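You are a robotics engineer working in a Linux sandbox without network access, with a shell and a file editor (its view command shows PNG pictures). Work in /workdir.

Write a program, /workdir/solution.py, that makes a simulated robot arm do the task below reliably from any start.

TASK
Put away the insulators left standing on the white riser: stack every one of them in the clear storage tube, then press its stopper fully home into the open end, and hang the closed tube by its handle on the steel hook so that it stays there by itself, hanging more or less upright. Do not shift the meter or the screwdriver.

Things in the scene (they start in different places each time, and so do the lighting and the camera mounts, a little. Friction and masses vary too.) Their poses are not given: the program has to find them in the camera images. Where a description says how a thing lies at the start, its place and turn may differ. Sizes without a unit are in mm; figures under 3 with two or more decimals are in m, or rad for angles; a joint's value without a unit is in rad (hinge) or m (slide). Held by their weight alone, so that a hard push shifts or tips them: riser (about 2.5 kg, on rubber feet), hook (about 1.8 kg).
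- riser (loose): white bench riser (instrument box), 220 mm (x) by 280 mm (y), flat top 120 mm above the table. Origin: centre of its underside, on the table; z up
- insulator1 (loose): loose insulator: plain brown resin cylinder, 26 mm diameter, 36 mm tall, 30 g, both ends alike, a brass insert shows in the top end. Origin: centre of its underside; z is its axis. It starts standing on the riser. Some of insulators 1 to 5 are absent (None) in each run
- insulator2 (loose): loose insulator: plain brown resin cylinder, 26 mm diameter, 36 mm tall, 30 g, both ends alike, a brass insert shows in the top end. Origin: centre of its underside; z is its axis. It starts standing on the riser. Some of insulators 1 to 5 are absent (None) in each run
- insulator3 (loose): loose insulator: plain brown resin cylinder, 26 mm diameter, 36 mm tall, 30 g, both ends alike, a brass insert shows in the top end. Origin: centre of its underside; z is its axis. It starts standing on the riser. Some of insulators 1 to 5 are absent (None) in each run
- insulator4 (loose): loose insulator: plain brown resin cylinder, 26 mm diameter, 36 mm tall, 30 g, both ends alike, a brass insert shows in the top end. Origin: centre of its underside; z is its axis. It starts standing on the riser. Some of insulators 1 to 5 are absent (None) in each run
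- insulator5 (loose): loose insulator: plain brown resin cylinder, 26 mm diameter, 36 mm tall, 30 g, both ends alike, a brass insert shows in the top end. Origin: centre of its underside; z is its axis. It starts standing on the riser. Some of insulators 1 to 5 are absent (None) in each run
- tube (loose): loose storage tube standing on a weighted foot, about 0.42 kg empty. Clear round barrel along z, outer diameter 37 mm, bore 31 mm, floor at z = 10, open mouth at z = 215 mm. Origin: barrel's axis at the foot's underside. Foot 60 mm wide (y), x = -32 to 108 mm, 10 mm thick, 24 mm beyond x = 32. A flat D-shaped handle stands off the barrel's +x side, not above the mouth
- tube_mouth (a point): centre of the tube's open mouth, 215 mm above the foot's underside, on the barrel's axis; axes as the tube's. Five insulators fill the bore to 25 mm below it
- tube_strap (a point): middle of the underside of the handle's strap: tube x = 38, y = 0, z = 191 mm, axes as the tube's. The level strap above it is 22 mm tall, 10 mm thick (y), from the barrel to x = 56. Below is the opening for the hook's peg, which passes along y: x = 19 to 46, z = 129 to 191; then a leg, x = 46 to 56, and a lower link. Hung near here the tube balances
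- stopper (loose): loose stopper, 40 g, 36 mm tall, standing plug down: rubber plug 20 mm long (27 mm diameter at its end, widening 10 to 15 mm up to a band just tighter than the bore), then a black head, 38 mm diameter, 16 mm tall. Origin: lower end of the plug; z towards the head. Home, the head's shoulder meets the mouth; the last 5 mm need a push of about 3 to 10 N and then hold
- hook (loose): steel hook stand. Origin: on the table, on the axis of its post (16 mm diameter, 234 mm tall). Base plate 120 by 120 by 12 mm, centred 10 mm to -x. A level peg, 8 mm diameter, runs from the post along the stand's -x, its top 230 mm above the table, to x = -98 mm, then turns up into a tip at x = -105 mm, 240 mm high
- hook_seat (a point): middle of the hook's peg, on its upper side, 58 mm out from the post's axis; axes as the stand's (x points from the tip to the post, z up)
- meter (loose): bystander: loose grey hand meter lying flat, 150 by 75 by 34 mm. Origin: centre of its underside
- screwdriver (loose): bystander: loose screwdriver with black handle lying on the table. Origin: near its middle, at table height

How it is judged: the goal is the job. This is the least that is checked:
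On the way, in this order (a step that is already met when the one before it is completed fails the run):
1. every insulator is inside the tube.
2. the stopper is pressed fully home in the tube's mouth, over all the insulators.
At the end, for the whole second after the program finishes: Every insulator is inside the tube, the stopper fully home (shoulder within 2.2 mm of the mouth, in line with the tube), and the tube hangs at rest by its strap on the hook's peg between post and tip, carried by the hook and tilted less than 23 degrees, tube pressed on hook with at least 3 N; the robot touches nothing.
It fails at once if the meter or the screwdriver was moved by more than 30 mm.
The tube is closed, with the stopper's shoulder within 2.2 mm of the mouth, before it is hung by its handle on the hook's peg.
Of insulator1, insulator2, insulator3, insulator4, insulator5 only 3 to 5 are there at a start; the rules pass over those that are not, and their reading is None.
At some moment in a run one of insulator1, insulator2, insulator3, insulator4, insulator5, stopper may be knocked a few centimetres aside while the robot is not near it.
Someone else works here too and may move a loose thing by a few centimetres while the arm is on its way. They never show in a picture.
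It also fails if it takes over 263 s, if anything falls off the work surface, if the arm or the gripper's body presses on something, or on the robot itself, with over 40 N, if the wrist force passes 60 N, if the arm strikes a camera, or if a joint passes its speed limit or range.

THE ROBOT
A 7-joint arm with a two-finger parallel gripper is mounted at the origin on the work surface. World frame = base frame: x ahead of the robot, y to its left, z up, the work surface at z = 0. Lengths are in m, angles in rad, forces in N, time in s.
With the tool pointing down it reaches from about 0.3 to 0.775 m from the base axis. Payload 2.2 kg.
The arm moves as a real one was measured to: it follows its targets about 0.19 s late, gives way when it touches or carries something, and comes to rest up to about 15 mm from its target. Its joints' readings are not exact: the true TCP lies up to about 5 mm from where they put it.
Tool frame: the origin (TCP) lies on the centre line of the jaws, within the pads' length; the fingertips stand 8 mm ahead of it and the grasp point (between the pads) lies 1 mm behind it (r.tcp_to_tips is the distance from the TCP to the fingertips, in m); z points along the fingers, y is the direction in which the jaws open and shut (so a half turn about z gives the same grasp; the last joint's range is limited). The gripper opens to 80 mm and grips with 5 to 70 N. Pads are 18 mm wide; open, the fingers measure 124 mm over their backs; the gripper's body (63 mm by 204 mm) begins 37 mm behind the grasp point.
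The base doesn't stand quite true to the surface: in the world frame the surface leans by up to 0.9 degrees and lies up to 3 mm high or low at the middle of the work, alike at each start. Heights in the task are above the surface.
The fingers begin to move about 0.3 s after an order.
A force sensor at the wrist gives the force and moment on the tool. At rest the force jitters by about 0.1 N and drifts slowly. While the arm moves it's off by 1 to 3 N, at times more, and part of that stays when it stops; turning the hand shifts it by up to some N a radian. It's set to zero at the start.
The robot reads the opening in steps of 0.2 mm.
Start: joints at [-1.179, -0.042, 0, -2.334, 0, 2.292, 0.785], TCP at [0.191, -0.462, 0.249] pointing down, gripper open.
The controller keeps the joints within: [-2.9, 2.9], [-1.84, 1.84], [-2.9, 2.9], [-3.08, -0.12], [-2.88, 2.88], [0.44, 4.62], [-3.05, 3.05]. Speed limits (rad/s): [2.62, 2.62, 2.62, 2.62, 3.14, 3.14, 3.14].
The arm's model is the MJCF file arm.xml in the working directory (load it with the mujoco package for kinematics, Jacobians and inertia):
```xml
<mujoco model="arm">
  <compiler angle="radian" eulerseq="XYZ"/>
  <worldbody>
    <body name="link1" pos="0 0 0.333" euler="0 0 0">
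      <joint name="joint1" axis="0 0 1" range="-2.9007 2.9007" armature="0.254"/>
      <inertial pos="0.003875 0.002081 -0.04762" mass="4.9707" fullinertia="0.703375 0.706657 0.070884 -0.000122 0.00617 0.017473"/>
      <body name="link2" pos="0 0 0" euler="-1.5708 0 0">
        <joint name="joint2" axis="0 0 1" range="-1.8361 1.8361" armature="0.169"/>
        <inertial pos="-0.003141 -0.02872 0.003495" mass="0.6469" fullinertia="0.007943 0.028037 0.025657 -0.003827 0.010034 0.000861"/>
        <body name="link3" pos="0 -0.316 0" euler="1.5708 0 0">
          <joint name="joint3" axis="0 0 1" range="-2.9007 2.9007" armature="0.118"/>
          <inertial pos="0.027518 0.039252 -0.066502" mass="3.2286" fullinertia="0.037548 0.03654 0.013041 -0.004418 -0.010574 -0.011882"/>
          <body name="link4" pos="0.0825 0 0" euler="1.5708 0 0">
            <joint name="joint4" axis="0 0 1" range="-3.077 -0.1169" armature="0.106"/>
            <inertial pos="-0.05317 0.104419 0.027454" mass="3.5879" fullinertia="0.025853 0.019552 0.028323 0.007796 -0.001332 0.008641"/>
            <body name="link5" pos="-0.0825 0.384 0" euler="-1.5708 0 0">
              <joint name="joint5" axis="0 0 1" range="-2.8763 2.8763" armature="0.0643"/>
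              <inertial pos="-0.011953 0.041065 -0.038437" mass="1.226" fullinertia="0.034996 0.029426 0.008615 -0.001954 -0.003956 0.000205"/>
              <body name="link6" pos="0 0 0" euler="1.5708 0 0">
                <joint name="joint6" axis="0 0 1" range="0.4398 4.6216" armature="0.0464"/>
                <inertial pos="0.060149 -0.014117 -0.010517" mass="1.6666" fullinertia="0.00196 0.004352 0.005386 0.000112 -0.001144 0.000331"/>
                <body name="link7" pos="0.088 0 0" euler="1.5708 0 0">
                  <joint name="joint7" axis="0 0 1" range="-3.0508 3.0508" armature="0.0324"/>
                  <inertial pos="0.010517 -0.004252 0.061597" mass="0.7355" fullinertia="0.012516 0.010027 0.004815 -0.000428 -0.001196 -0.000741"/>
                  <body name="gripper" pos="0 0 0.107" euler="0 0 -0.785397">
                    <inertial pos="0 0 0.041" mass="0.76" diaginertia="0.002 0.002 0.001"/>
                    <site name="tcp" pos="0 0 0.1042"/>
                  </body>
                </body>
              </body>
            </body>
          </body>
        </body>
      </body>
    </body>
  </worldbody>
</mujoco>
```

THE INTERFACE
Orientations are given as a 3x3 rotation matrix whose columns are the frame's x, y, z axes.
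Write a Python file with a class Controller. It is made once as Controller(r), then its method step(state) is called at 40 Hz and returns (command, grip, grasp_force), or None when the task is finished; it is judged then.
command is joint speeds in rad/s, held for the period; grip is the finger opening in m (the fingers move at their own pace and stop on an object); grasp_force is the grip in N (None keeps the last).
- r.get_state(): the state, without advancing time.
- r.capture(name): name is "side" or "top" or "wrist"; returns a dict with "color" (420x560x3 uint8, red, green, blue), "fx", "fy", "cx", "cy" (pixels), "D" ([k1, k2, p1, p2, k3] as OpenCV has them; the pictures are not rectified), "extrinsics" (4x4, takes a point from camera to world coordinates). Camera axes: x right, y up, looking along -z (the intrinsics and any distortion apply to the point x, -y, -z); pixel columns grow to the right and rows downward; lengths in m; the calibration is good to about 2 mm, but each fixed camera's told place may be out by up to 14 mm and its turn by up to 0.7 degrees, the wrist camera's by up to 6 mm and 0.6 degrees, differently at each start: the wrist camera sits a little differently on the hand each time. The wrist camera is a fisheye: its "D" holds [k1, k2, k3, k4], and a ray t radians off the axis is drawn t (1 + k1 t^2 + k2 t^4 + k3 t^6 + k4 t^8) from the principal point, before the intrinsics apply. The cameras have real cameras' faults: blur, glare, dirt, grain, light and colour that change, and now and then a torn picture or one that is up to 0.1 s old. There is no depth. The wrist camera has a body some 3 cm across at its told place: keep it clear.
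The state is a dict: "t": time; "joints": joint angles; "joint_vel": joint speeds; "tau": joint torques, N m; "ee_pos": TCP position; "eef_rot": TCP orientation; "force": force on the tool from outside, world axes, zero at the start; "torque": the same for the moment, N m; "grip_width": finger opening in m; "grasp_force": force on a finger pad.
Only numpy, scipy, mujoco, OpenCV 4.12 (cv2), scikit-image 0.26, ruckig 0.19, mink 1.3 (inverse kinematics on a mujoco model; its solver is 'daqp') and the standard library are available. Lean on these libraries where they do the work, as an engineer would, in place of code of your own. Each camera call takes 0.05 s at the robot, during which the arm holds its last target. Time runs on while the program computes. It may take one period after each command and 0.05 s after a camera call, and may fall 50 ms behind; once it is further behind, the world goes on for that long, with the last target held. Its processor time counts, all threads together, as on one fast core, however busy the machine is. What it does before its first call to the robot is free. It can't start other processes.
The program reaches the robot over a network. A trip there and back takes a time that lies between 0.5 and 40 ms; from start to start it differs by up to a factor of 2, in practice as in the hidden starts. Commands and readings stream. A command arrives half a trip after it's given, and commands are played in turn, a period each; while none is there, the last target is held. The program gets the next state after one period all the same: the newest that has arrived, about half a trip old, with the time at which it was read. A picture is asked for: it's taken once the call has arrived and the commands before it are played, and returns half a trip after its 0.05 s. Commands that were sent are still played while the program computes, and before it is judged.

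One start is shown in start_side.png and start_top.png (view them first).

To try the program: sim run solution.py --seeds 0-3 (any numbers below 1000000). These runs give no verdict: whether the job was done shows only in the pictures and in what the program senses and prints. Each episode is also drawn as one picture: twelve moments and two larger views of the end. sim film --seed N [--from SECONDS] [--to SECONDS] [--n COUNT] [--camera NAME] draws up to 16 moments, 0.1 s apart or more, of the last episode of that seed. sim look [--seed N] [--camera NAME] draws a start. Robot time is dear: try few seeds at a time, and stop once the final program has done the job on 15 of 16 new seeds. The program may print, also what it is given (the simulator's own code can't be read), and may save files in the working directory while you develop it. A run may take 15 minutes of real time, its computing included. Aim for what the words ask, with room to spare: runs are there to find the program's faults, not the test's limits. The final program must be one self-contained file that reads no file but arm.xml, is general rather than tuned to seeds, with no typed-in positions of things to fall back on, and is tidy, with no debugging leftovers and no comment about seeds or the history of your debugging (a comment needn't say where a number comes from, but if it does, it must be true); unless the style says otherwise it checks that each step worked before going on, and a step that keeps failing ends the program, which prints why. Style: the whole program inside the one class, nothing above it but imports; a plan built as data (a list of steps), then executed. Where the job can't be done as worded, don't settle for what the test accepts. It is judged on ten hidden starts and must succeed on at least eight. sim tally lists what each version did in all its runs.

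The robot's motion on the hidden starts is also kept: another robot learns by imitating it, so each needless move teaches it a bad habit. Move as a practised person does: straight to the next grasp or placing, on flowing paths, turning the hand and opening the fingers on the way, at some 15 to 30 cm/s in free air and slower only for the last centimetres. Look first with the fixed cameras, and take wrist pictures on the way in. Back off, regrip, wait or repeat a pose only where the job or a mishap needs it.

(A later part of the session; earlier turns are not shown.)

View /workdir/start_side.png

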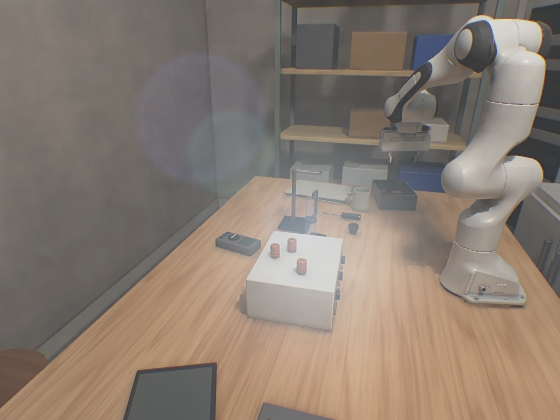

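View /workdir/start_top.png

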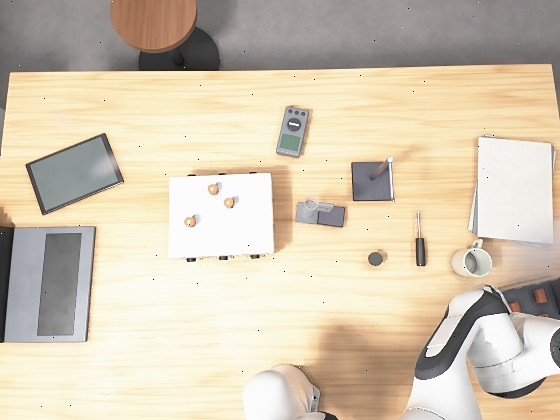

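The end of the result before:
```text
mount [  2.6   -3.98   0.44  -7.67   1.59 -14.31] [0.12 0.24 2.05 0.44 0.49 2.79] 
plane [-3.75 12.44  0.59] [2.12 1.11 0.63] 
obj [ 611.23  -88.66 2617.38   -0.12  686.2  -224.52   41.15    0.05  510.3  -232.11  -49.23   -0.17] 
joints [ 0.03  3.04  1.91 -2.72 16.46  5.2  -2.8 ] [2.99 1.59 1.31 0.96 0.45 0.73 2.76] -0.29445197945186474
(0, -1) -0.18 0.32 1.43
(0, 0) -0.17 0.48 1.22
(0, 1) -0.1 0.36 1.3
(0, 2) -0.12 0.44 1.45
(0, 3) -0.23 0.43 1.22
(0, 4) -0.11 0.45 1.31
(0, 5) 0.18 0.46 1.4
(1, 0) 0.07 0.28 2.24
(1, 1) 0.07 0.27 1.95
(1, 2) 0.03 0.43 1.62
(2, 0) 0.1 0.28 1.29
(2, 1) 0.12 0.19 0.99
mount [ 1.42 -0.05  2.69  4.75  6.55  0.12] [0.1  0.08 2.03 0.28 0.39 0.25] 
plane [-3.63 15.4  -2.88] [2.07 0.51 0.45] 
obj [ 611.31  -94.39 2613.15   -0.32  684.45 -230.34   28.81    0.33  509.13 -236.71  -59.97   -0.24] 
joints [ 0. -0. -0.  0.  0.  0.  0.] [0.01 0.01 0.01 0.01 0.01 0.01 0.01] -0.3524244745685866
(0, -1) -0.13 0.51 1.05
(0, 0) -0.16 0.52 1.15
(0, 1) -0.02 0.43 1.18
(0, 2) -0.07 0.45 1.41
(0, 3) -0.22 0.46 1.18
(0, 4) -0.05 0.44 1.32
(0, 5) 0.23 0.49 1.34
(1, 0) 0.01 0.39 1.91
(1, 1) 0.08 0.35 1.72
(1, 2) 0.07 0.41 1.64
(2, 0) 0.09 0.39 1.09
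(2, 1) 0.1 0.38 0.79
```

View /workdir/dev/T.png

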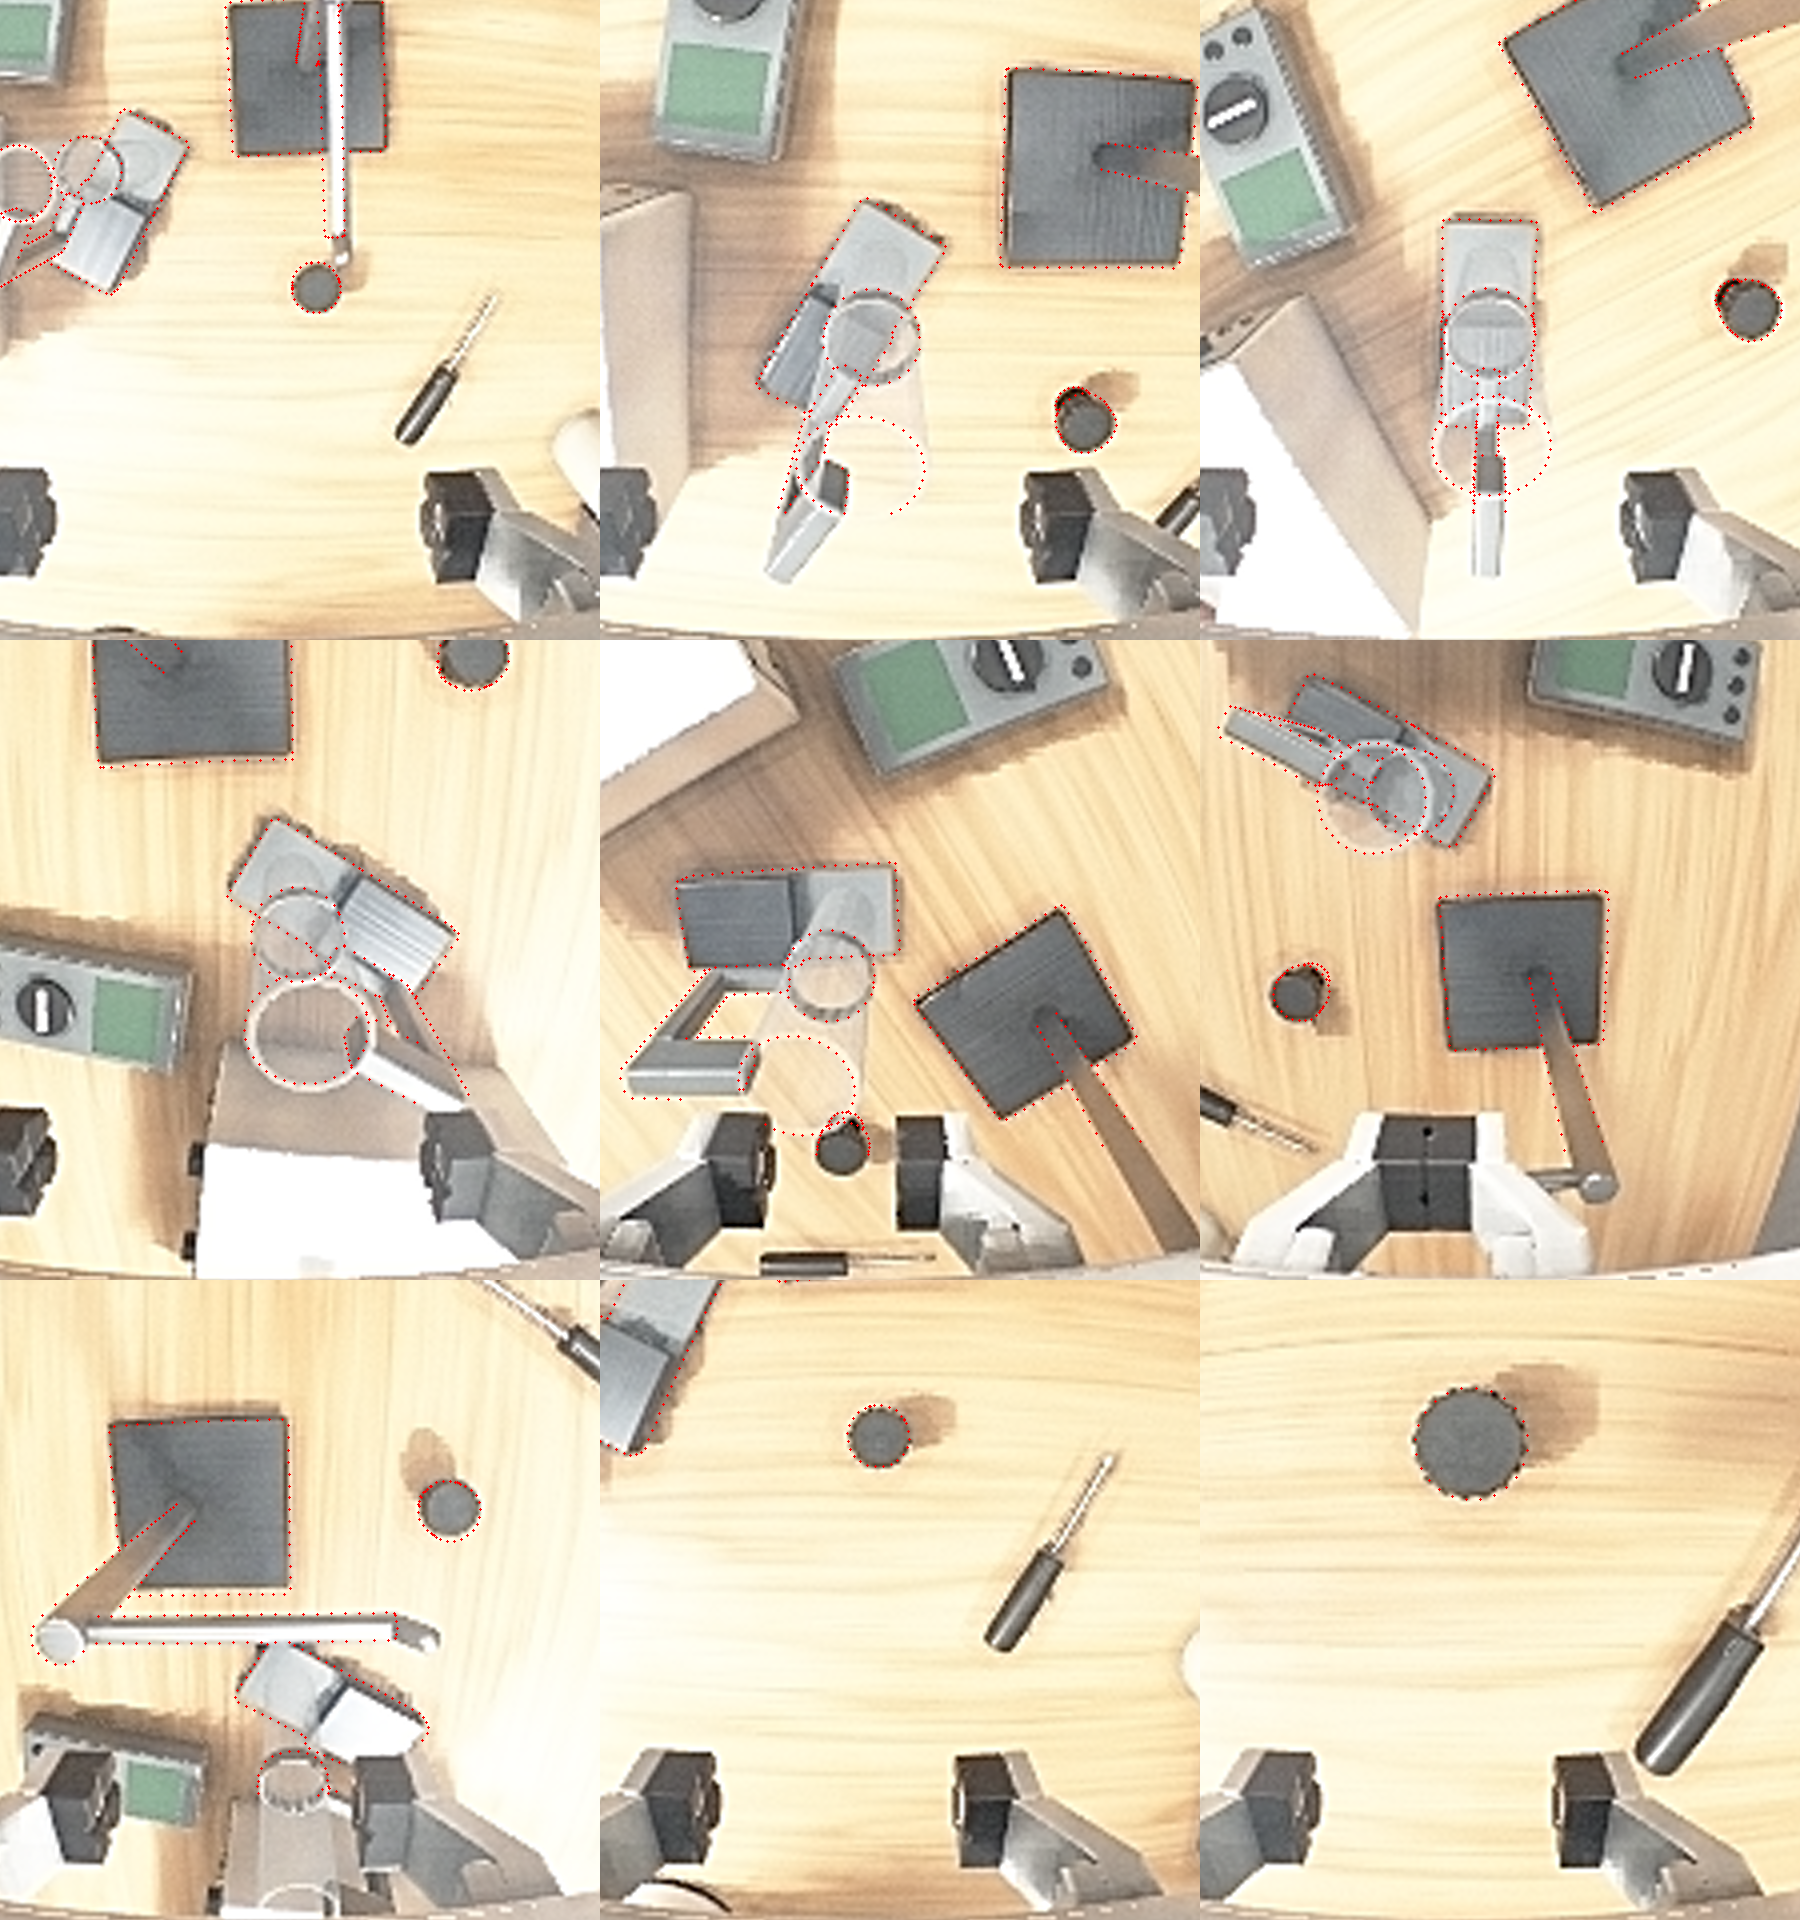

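```bash
cd /workdir/dev; sed -i 's/box(-34,34,-104,104,-130,-37,500)/box(-15,15,-104,104,-130,-37,500)/' vis.py; cat > pads.py <<'E'
from vis import *
import pickle
np.set_printoptions(precision=2,suppress=True,linewidth=180)
xb,C0=pickle.load(open('ba.pkl','rb')); log,fr=pickle.load(open('explore.pkl','rb'))
items=[(f,f['st']['grip_width']) for f in fr[:1]+fr[5:10]]
for i in range(14):
    st,d=pickle.load(open(f'probe{i}.pkl','rb')); items.append((d['wrist'][0],st['grip_width']))
def pad(w):
    P=[];T=[];O=[];K=[]
    for s in (1,-1):
        for k,(a,b,o) in enumerate([((8.75,1.5,8),(8.75,7,8),(1,0,1)),((-8.75,1.5,-10),(-8.75,6,-10),(-1,0,-1)),((7,0,8),(-7,0,8),(0,-1,0)),((-8.75,0,6),(-8.75,0,-8),(0,-1,0))]):
            a,b=np.array(a,float),np.array(b,float)
            for u in np.linspace(0,1,8):
                p=a+u*(b-a); p[1]+=w*500; P.append(p*[1,s,1]/1e3); T.append((b-a)*[1,s,1]/8e3); O.append(np.array(o)*[1,s,1]); K.append(k+4*(s<0))
    return map(np.array,(P,T,O,K))
Ls=[];X=[]
for f,w in items:
    img=cv2.GaussianBlur(f['color'].astype(np.float32),(0,0),.5); x=np.zeros(4); P,Tn,O,K=pad(w)
    for sg in (5,5,4,3,2,1.5,1,1,1):
        T=C0.copy(); T[:3,3]+=x[:3]
        uv,n,g,L=geometry(f,T,P,Tn,O); off,wt=match(img,uv+n*x[3],n,np.zeros(len(P),bool),sg); wt=wt/(1+(off/(sg*.6))**2)
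        J=np.c_[-g,np.ones(len(g))]; pr=np.diag([1e4,1e4,1e4,4.]); x+=np.linalg.solve(J.T@(J*wt[:,None])+pr,J.T@(wt*off)-pr@x)
    print(round(w,4),x*[1e3,1e3,1e3,1],np.array([np.median(off[K==k]) for k in range(8)])); X.append(x)
    z=5; im=cv2.resize(f['color'],None,fx=z,fy=z,interpolation=cv2.INTER_CUBIC)
    for a in uv: cv2.circle(im,tuple(((a+.5)*z-.5).round().astype(int)),1,(255,0,0),-1)
    Ls.append(im[235*z:290*z,200*z:330*z])
print(np.mean(X[6:],0)*1e3,np.std(X[6:],0)*1e3)
cv2.imwrite('T.png',np.vstack([np.hstack(Ls[k:k+3]) for k in range(0,12,3)])[...,::-1])
E
python pads.py; python ba.py .008 | head -5
```

```text
0.0805 [ 4.72 -2.59  0.1  -1.12] [ 0.03 -0.71  0.27 -0.21 -0.46  0.23 -0.08  0.03]
0.0801 [ 4.85 -2.49 -0.05 -1.14] [ 0.02 -0.99  0.35 -0.32 -0.47  0.27 -0.12  0.1 ]
0.0801 [ 4.95 -2.45 -0.14 -1.07] [-0.01 -1.23  0.42 -0.37 -0.46  0.2  -0.01  0.04]
0.0259 [ 7.   -2.21 -2.35 -0.71] [-0.17 -0.22 -0.14  0.01  0.07  0.12  0.03 -0.08]
0.0004 [10.93 -0.45 -6.52  0.05] [-0.14 -0.2   0.36  0.27  0.04  0.15 -0.04  0.05]
0.05 [ 5.68 -2.34 -0.42 -0.92] [-0.06  0.06  0.14 -0.27 -0.15 -0.24 -0.02 -0.08]
0.0805 [ 4.71 -2.6   0.1  -1.12] [ 0.03 -0.72  0.3  -0.21 -0.45  0.23 -0.07  0.02]
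0.0805 [ 4.36  3.96 -1.33 -1.11] [-0.04 -0.4   0.25 -0.24 -0.31  0.16  0.02 -0.04]
0.0805 [ 6.37 -0.83 -3.   -1.1 ] [-0.48  0.08 -0.01 -0.03  0.02 -0.34  0.31 -0.27]
0.0805 [ 1.25 -0.65  0.39 -1.05] [-0.19 -0.65  0.32 -0.26 -0.05  0.25  0.13 -0.04]
0.0805 [-1.   -0.86 -1.22  0.73] [ 0.29 -0.05  0.7  -0.62 -0.29  0.56  1.08 -0.8 ]
0.0805 [-4.17 -1.69  0.81  0.66] [-0.33  0.37  0.66 -0.82  0.37 -0.    1.24 -0.57]
0.0805 [ 1.58 -2.15  2.2  -1.17] [ 0.04 -0.66  0.21 -0.25 -0.5   0.25  0.09 -0.11]
0.0805 [ 1.91  1.52 -0.92 -0.97] [-0.12 -0.49  0.27 -0.23 -0.24  0.23  0.04 -0.07]
0.0805 [ 2.11 -2.68 -0.82 -1.2 ] [-0.16 -0.13  0.16 -0.33 -0.27 -0.04  0.08 -0.14]
0.0805 [ 3.03  2.24 -0.74 -1.02] [-0.53  0.28  0.12 -0.1   0.04 -0.57  0.4  -0.29]
0.0805 [ 5.54  3.51 -4.82 -1.01] [ 0.05 -0.48  0.19 -0.22 -0.38  0.21  0.04  0.03]
0.0805 [ 6.55 -1.62 -4.02 -0.91] [-0.64  0.05  0.1  -0.07  0.13 -0.16  0.26 -0.18]
0.0805 [-0.44  0.15  1.49 -1.14] [-0.14 -0.24  0.13 -0.17 -0.09  0.01  0.07 -0.12]
0.0805 [ 2.19 -3.01  0.16 -1.2 ] [-0.43 -0.13  0.13 -0.18  0.06 -0.04  0.19 -0.24]
[   2.43   -0.33   -0.84 -829.63] [  2.9    2.22   1.92 625.99]
mount [ 2.6  -3.61 -0.5  -8.24  1.1  -7.3 ] [0.13 0.39 2.03 0.43 0.5  5.25] 
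plane [-3.59 11.46  1.  ] [2.13 1.22 0.67] 
obj [ 611.26  -87.9  2618.36   -0.09  686.42 -223.69   42.28   -0.02  510.47 -231.47  -77.4    -0.12] 
joints [  0.23   4.95   2.57  -2.14  17.23   5.7  -10.67] [7.86 1.87 1.42 1.08 0.45 0.76 5.25] -0.2964082779697285
(0, -1) -0.18 0.31 1.43
```

```bash
cd /workdir/dev; python - <<'E'
s=open('ba.py').read()
s=s.replace("np.zeros(7),0]","np.zeros(7),0,.0075,-.008,.0007,.0007]").replace("[JS]*7,.3]","[JS]*7,.3,[.003]*4]")
s=s.replace("x=x0.copy();","""def pad(x,w):
    P=[];T=[];O=[];K=[]
    zt,zb,y1,y2=x[29:33]*1e3
    for s in (1,-1):
        for k,(a,b,o) in enumerate([((8.75,2,zt),(8.75,7,zt),(1,0,1)),((-8.75,2,zb),(-8.75,6,zb),(-1,0,-1)),((5,y1,zt),(-5,y1,zt),(0,-1,0)),((-8.75,y2,-2),(-8.75,y2,-6),(0,-1,0))]):
            a,b=np.array(a,float),np.array(b,float)
            for u in np.linspace(0,1,6):
                p=a+u*(b-a); p[1]+=w*500; P.append(p*[1,s,1]/1e3); T.append((b-a)*[1,s,1]/8e3); O.append(np.array(o)*[1,s,1]); K.append(k+4*(s<0))
    return list(map(np.array,(P,T,O,K)))
def mount(x):
    M=C0.copy(); M[:3,3]+=x[:3]; M[:3,:3]=rot(x[3:6])@M[:3,:3]; return M
x0[:2]=.0026,-.003
x=x0.copy();""")
s=s.replace("        vis.append(dr)","""        wd=f['st']['grip_width']; P,Tn,O,K=pad(x,wd); uv,n,g,L=geometry(f,mount(x),P,Tn,O)
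        off,w=match(f['img'],uv+n*x[28],n,K<0,min(sg,1.5)); w=w*np.minimum(L,6)/6/(1+(off/(sg*.6))**2)/.3**2
        if wd<.01: w*=K%4<2
        if wd<.04: w*=K<6
        J=np.zeros((len(P),len(x)))
        for k in [0,1,2,3,4,5,29,30,31,32]:
            y=x.copy(); y[k]+=1e-5; J[:,k]=((project(f,pad(y,wd)[0],mount(y))-uv)*n).sum(1)/1e-5
        J[:,28]=1; Hs+=J.T@(J*w[:,None]); b+=J.T@(w*off)
        H_=H; dr.append((uv,uv,w))
        for k in set(K): res.setdefault((9,int(k)),[]).append(np.c_[off,w][K==k])
        vis.append(dr)""")
s=s.replace("x[28])\nfor","x[28],x[29:]*1e3,sd[29:]*1e3)\nfor")
s=s.replace("cv2.imwrite('T.png',np.vstack([np.hstack([Ls[i] for i in r]) for r in ((0,3,4),(5,6,7),(8,9,10))])[...,::-1])","cv2.imwrite('T.png',cv2.resize(np.vstack([Ls[i][420:] for i in (4,6,8)]),None,fx=2.5,fy=2.5)[...,::-1])").replace("210*z:360*z","195*z:345*z")
open('ba2.py','w').write(s)
E
python ba2.py .006
```

View /workdir/dev/T.png

```text
mount [  2.94  -3.71   1.03 -10.2    0.04  -0.69] [0.12 0.14 1.45 0.35 0.48 1.5 ] 
plane [-4.82 12.43  1.23] [1.63 1.2  0.66] 
obj [ 612.06  -87.31 2619.07   -0.13  687.43 -223.33   44.65   -0.06  511.42 -231.19  -12.72   -0.11] 
joints [  0.05   4.41   3.19  -2.16  18.19   7.08 -18.08] [5.94 1.8  1.39 1.02 0.4  0.74 1.51] -0.2745708770973843 [ 4.97 -9.49 -0.96 -0.06] [1.46 1.46 0.08 0.09]
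(0, -1) -0.17 0.3 1.45
(0, 0) -0.16 0.47 1.24
(0, 1) -0.11 0.37 1.29
(0, 2) -0.13 0.44 1.41
(0, 3) -0.24 0.44 1.21
(0, 4) -0.11 0.45 1.31
(0, 5) 0.16 0.46 1.39
(1, 0) 0.08 0.28 2.25
(1, 1) 0.06 0.25 2.06
(1, 2) 0.05 0.41 1.64
(2, 0) 0.07 0.26 1.29
(2, 1) 0.11 0.19 1.0
(9, 0) -0.11 0.18 1.28
(9, 1) -0.15 0.27 0.95
(9, 2) -0.11 0.43 1.29
(9, 3) -0.03 0.2 0.68
(9, 4) 0.01 0.15 1.22
(9, 5) 0.15 0.23 0.93
(9, 6) 0.14 0.39 1.28
(9, 7) 0.03 0.18 0.65
```

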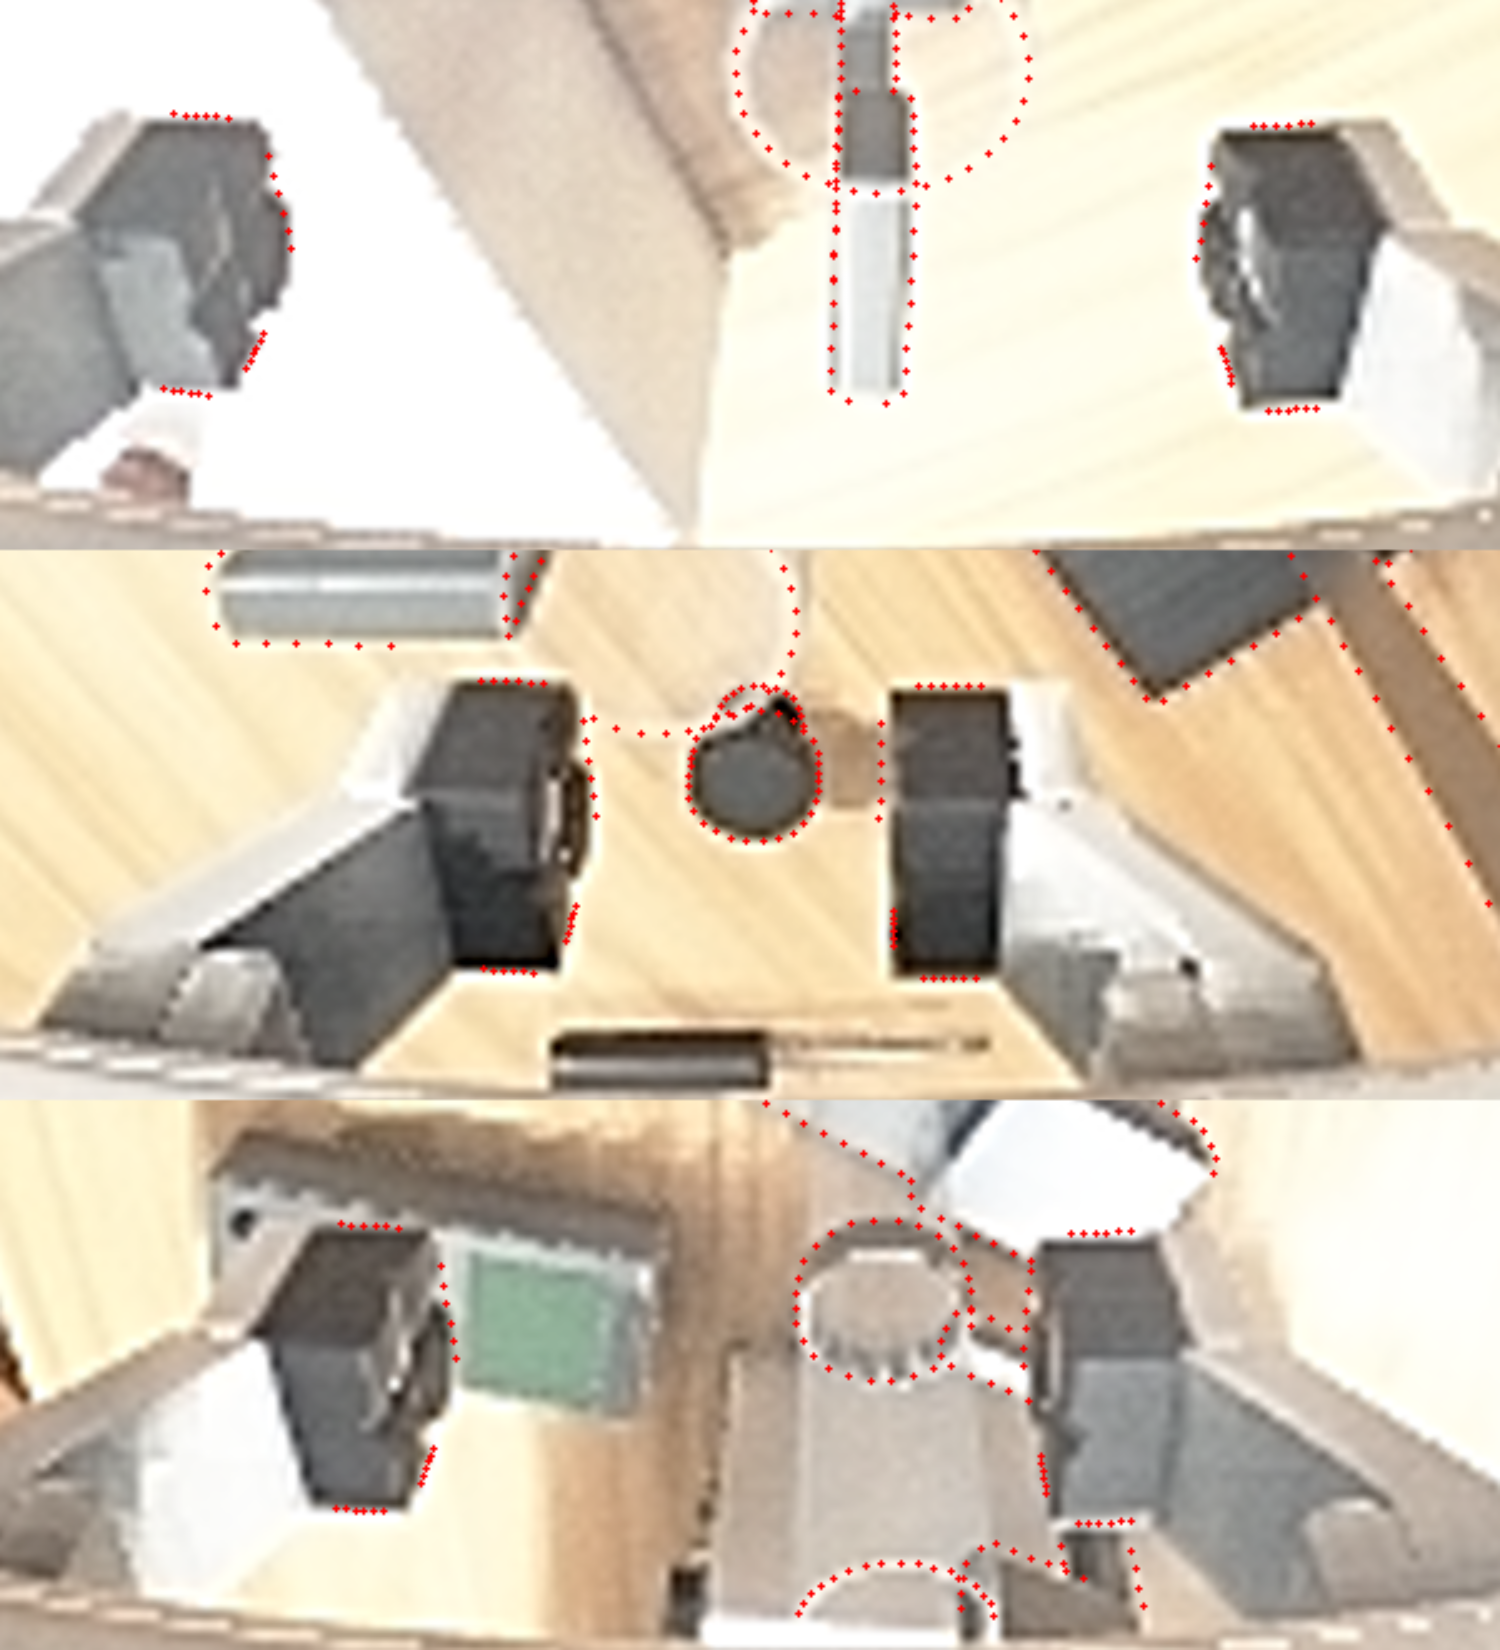

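```bash
cd /workdir/dev; cat > armsim.py <<'E'
import numpy as np, mujoco
class Arm:
    def __init__(s,q0,delay=.085,fs=1.,bias=1.):
        s.m=m=mujoco.MjModel.from_xml_path('/workdir/arm.xml'); m.opt.gravity[:]=0; m.opt.timestep=.001
        m.dof_frictionloss[:]=np.array([.65,1.12,.76,.85,.6,.84,.35])*fs; m.dof_solimp[:,:2]=.999; m.dof_solref[:,0]=.004
        s.d=mujoco.MjData(m); s.d.qpos[:]=q0; s.qc=np.array(q0); s.buf=[s.qc.copy()]*int(delay*1000); s.F=np.zeros(3); s.bias=bias
        mujoco.mj_forward(m,s.d); s.trace=[]
    def run(s,v,T=.025):
        m,d=s.m,s.d; J=np.zeros((6,7))
        for i in range(round(T*1000)):
            s.qc=s.qc+v*.001; s.buf.append(s.qc); qc=s.buf.pop(0)
            mujoco.mj_jacBody(m,d,J[:3],J[3:],8); Jp,Jr=J[:3],J[3:]; e=qc-d.qpos
            d.qfrc_applied[:]=(np.diag([40,30,50,25,35,25,10])+400*Jp.T@Jp+15*Jr.T@Jr)@e-(np.diag([4.5,6,5,5,3,2,1])+37*Jp.T@Jp+2*Jr.T@Jr)@d.qvel+Jp.T@(s.F+[0,0,-1.4*s.bias])
            mujoco.mj_step(m,d)
    def state(s):
        d=s.d
        return dict(t=d.time,joints=d.qpos.copy()+np.random.randn(7)*1e-5,joint_vel=d.qvel+np.random.randn(7)*.003,ee_pos=d.site_xpos[0].copy(),eef_rot=d.site_xmat[0].reshape(3,3).copy(),force=np.zeros(3),torque=np.zeros(3),grip_width=.08,grasp_force=0.)
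if __name__=='__main__':
    import pickle
    log,fr=pickle.load(open('explore.pkl','rb')); a=Arm(log[0]['joints']); E=[]
    for k,l in enumerate(log[:-1]):
        E.append(a.state()['ee_pos']-l['ee_pos']); a.run(l['v']); dt=log[k+1]['t']-l['t']-.025
        if dt>.001: a.run(np.zeros(7),dt)
    E=np.array(E)*1e3; print(E.std(0),np.abs(E).max(0),E.mean(0))
E
python armsim.py
cat > servo.py <<'E'
import numpy as np, mujoco, cv2, sys
from collections import deque
from armsim import Arm
from plot import plot
class C:
    DT=.025; DELAY=.11
    KQ=np.diag([40,30,50,25,35,25,10.]); DQ=np.diag([4.5,6,5,5,3,2,1.]); KX=np.repeat([400,15.],3); DX=np.repeat([37,2.],3)
    FR=np.array([.65,1.12,.76,.85,.6,.84,.35]); FREE=[0,1,3,4,5,6]
    def __init__(s,st,**kw):
        s.__dict__.update(kw)
        s.m=mujoco.MjModel.from_xml_path('/workdir/arm.xml'); s.d=mujoco.MjData(s.m)
        s.qr=st['joints'].copy(); s.qc=s.qr.copy(); s.base=np.r_[st['ee_pos'],0,0,-1.179]; s.moves=[]; s.fric=np.zeros(7); s.trim=np.zeros(7); s.load=1.4; s.lead=0
    def fk(s,q):
        s.d.qpos[:]=q; mujoco.mj_kinematics(s.m,s.d); mujoco.mj_comPos(s.m,s.d)
        J=np.zeros((6,7)); mujoco.mj_jacSite(s.m,s.d,J[:3],J[3:],0)
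        return s.d.site_xpos[0].copy(),s.d.site_xmat[0].reshape(3,3).copy(),J
    def R(s,x):
        c,sn=np.cos(x[5]),np.sin(x[5]); return cv2.Rodrigues(np.r_[x[3:5],0])[0]@np.array([[c,sn,0],[sn,-c,0],[0,0,-1]])
    def err(s,x,p,R): return np.r_[x[:3]-p,cv2.Rodrigues(s.R(x)@R.T)[0].ravel()]
    def ik(s,x,q):
        q=q.copy()
        for i in range(2):
            p,R,J=s.fk(q); q[s.FREE]+=np.linalg.solve(J[:,s.FREE],s.err(x,p,R))
        return q
    @staticmethod
    def ease(t,T,Ta):
        t=np.clip(t,0,T)
        ramp=lambda u:(u-Ta/np.pi*np.sin(np.pi*u/Ta))/2
        return (ramp(np.minimum(t,Ta))+np.clip(t-Ta,0,T-2*Ta)+Ta/2-ramp(np.minimum(T-t,Ta)))/(T-Ta)
    def ref(s,t): return s.base+sum(d*s.ease(t-t0,T,Ta) for t0,T,Ta,d in s.moves)
    def servo(s,st):
        t=st['t']+s.lead; h=.03; s.lead=0
        q0,q1,q2=[s.ik(s.ref(t+k*h),s.qr) for k in (-1,0,1)]; s.qr=q1
        qd=(q2-q0)/2/h; qdd=(q2-2*q1+q0)/h/h
        p,R,J=s.fk(q1); M=np.zeros((7,7)); mujoco.mj_crb(s.m,s.d); mujoco.mj_fullM(s.m,s.d,M) if False else None
        Ma=np.zeros(7); mujoco.mj_forward(s.m,s.d); mujoco.mj_mulM(s.m,s.d,Ma,qdd)
        F=np.zeros((6,7)); mujoco.mj_jacBody(s.m,s.d,F[:3],F[3:],8)
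        K=s.KQ+F.T@(F*s.KX[:,None]); D=s.DQ+F.T@(F*s.DX[:,None])
        ex=s.err(s.ref(st['t']-s.DELAY),st['ee_pos'],st['eef_rot']); s.ex=ex.copy()
        ex[3:]-=np.clip(ex[3:],-.004,.004)
        e=np.zeros(7); e[s.FREE]=np.linalg.solve(J[:,s.FREE],ex)
        want=qd+s.lam*e
        push=np.tanh(want/s.v0)
        s.fric+=(s.ff*s.FR*np.sign(push)-s.fric)*np.abs(push)*s.rate
        s.trim+=s.ki*s.DT*(K@e)
        tau=Ma+D@qd+s.fric+s.trim+J[2]*s.load+s.kp*K@e
        qc=q1+np.linalg.solve(K,tau); v=np.clip((qc-s.qc)/s.DT,-2.2,2.2); s.qc+=v*s.DT
        return v
def test(fs,delay,draw=False,**kw):
    a=Arm([-1.179,-0.042,0,-2.334,0,2.292,0.785],delay,fs); c=C(a.state(),**kw); rng=np.random.default_rng(1)
    goal=c.base.copy(); t=0.1; checks=[];caps=[]
    def add(t0,T,d): c.moves.append((t0,T,min(T/2,.45),np.array(d,float))); goal[:]+=d
    for k in range(6):
        g=np.r_[rng.uniform(.42,.7),rng.uniform(-.2,.2) if k%2 else rng.uniform(.1,.4),.25,0,0,rng.uniform(-1,1)]; d=g-goal; dz=d[2]; d[2]=0
        T=max(np.linalg.norm(d[:2])/.27+.45,1); add(t,.7,[0,0,.04+dz,0,0,0]); add(t+.2,T,d); add(t+T-.3,.7,[0,0,-.04,0,0,0]); t+=T+.4; caps+=[t-.7,t-.15]
        add(t,.3,np.r_[rng.normal(0,.0015,2),0,0,0,0]); add(t+.1,.8,[0,0,-.03,0,0,0]); checks.append(t+.55); t+=1.3
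    L=[]
    while a.d.time<t:
        st=a.state(); cap=caps and st['t']>caps[0]
        if cap: caps.pop(0); c.lead=.035
        v=c.servo(st); L.append(np.r_[st['t'],c.ex,v,st['ee_pos']]); a.run(v)
        if cap: a.run(np.zeros(7),.07)
    L=np.array(L); ck=np.array([np.linalg.norm(L[(L[:,0]>k-.1)&(L[:,0]<k+.5),1:3],axis=1).max() for k in checks])*1e3
    if draw: plot([np.clip(L[:,1:4]*1e3,-5,5),L[:,4:7],L[:,7:14],np.gradient(L[:,14:17],L[:,0],axis=0)],L[:,0],'P.png',H=300)
    return ck.mean().round(2),ck.max().round(2),(np.abs(L[:,1:4]).max()*1e3).round(1)
if __name__=='__main__':
    from multiprocessing import Pool
    b=dict(lam=4,v0=.01,ff=.85,rate=.4,ki=1.5,kp=0.)
    V=[b]+[dict(b,**{k:v}) for k,v in [('lam',2),('lam',8),('v0',.004),('v0',.02),('ff',.7),('ff',1.),('rate',.25),('rate',.7),('ki',.5),('ki',3),('kp',.3),('kp',.6)]]
    def f(v): return v,[tuple(map(float,test(*a,**v))) for a in ((1,.085),(.8,.095),(1.25,.075))]
    for r in Pool(4).map(f,V): print(*r)
    test(1,.085,True,**b)
E
OMP_NUM_THREADS=1 python servo.py
```

View /workdir/dev/P.png

```text
[0.62479634 0.55305365 0.48035775] [3.84924655 1.32159393 1.40503192] [-1.1184117   0.26834248  0.58315137]
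{'lam': 4, 'v0': 0.01, 'ff': 0.85, 'rate': 0.4, 'ki': 1.5, 'kp': 0.0} [(0.83, 1.37, 2.9), (0.7, 1.09, 3.2), (1.14, 1.91, 4.9)]
{'lam': 2, 'v0': 0.01, 'ff': 0.85, 'rate': 0.4, 'ki': 1.5, 'kp': 0.0} [(0.92, 1.45, 2.9), (0.84, 1.14, 3.1), (1.13, 1.83, 4.8)]
{'lam': 8, 'v0': 0.01, 'ff': 0.85, 'rate': 0.4, 'ki': 1.5, 'kp': 0.0} [(0.99, 1.34, 2.9), (0.85, 1.36, 3.0), (1.22, 2.06, 5.0)]
{'lam': 4, 'v0': 0.004, 'ff': 0.85, 'rate': 0.4, 'ki': 1.5, 'kp': 0.0} [(0.79, 1.29, 2.8), (0.64, 1.12, 3.2), (1.12, 1.81, 4.9)]
{'lam': 4, 'v0': 0.02, 'ff': 0.85, 'rate': 0.4, 'ki': 1.5, 'kp': 0.0} [(0.92, 1.51, 3.1), (0.94, 1.13, 3.1), (1.2, 2.08, 4.9)]
{'lam': 4, 'v0': 0.01, 'ff': 0.7, 'rate': 0.4, 'ki': 1.5, 'kp': 0.0} [(1.11, 2.07, 4.7), (1.28, 1.76, 4.2), (1.66, 2.34, 6.7)]
{'lam': 4, 'v0': 0.01, 'ff': 1.0, 'rate': 0.4, 'ki': 1.5, 'kp': 0.0} [(0.7, 0.97, 1.8), (1.07, 1.56, 3.4), (0.96, 1.34, 3.7)]
{'lam': 4, 'v0': 0.01, 'ff': 0.85, 'rate': 0.25, 'ki': 1.5, 'kp': 0.0} [(1.1, 1.75, 3.8), (1.08, 1.22, 3.5), (1.35, 2.3, 5.4)]
{'lam': 4, 'v0': 0.01, 'ff': 0.85, 'rate': 0.7, 'ki': 1.5, 'kp': 0.0} [(0.72, 1.2, 2.4), (0.49, 0.89, 2.9), (1.08, 1.6, 4.7)]
{'lam': 4, 'v0': 0.01, 'ff': 0.85, 'rate': 0.4, 'ki': 0.5, 'kp': 0.0} [(0.88, 1.28, 2.5), (0.65, 0.98, 3.6), (1.32, 2.03, 3.8)]
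{'lam': 4, 'v0': 0.01, 'ff': 0.85, 'rate': 0.4, 'ki': 3, 'kp': 0.0} [(0.91, 1.4, 2.7), (1.34, 1.8, 3.4), (1.87, 2.8, 4.9)]
{'lam': 4, 'v0': 0.01, 'ff': 0.85, 'rate': 0.4, 'ki': 1.5, 'kp': 0.3} [(0.74, 0.91, 2.6), (0.68, 0.92, 2.8), (0.9, 1.4, 4.2)]
{'lam': 4, 'v0': 0.01, 'ff': 0.85, 'rate': 0.4, 'ki': 1.5, 'kp': 0.6} [(0.74, 1.13, 2.7), (0.83, 1.54, 3.2), (0.8, 1.27, 3.8)]
```

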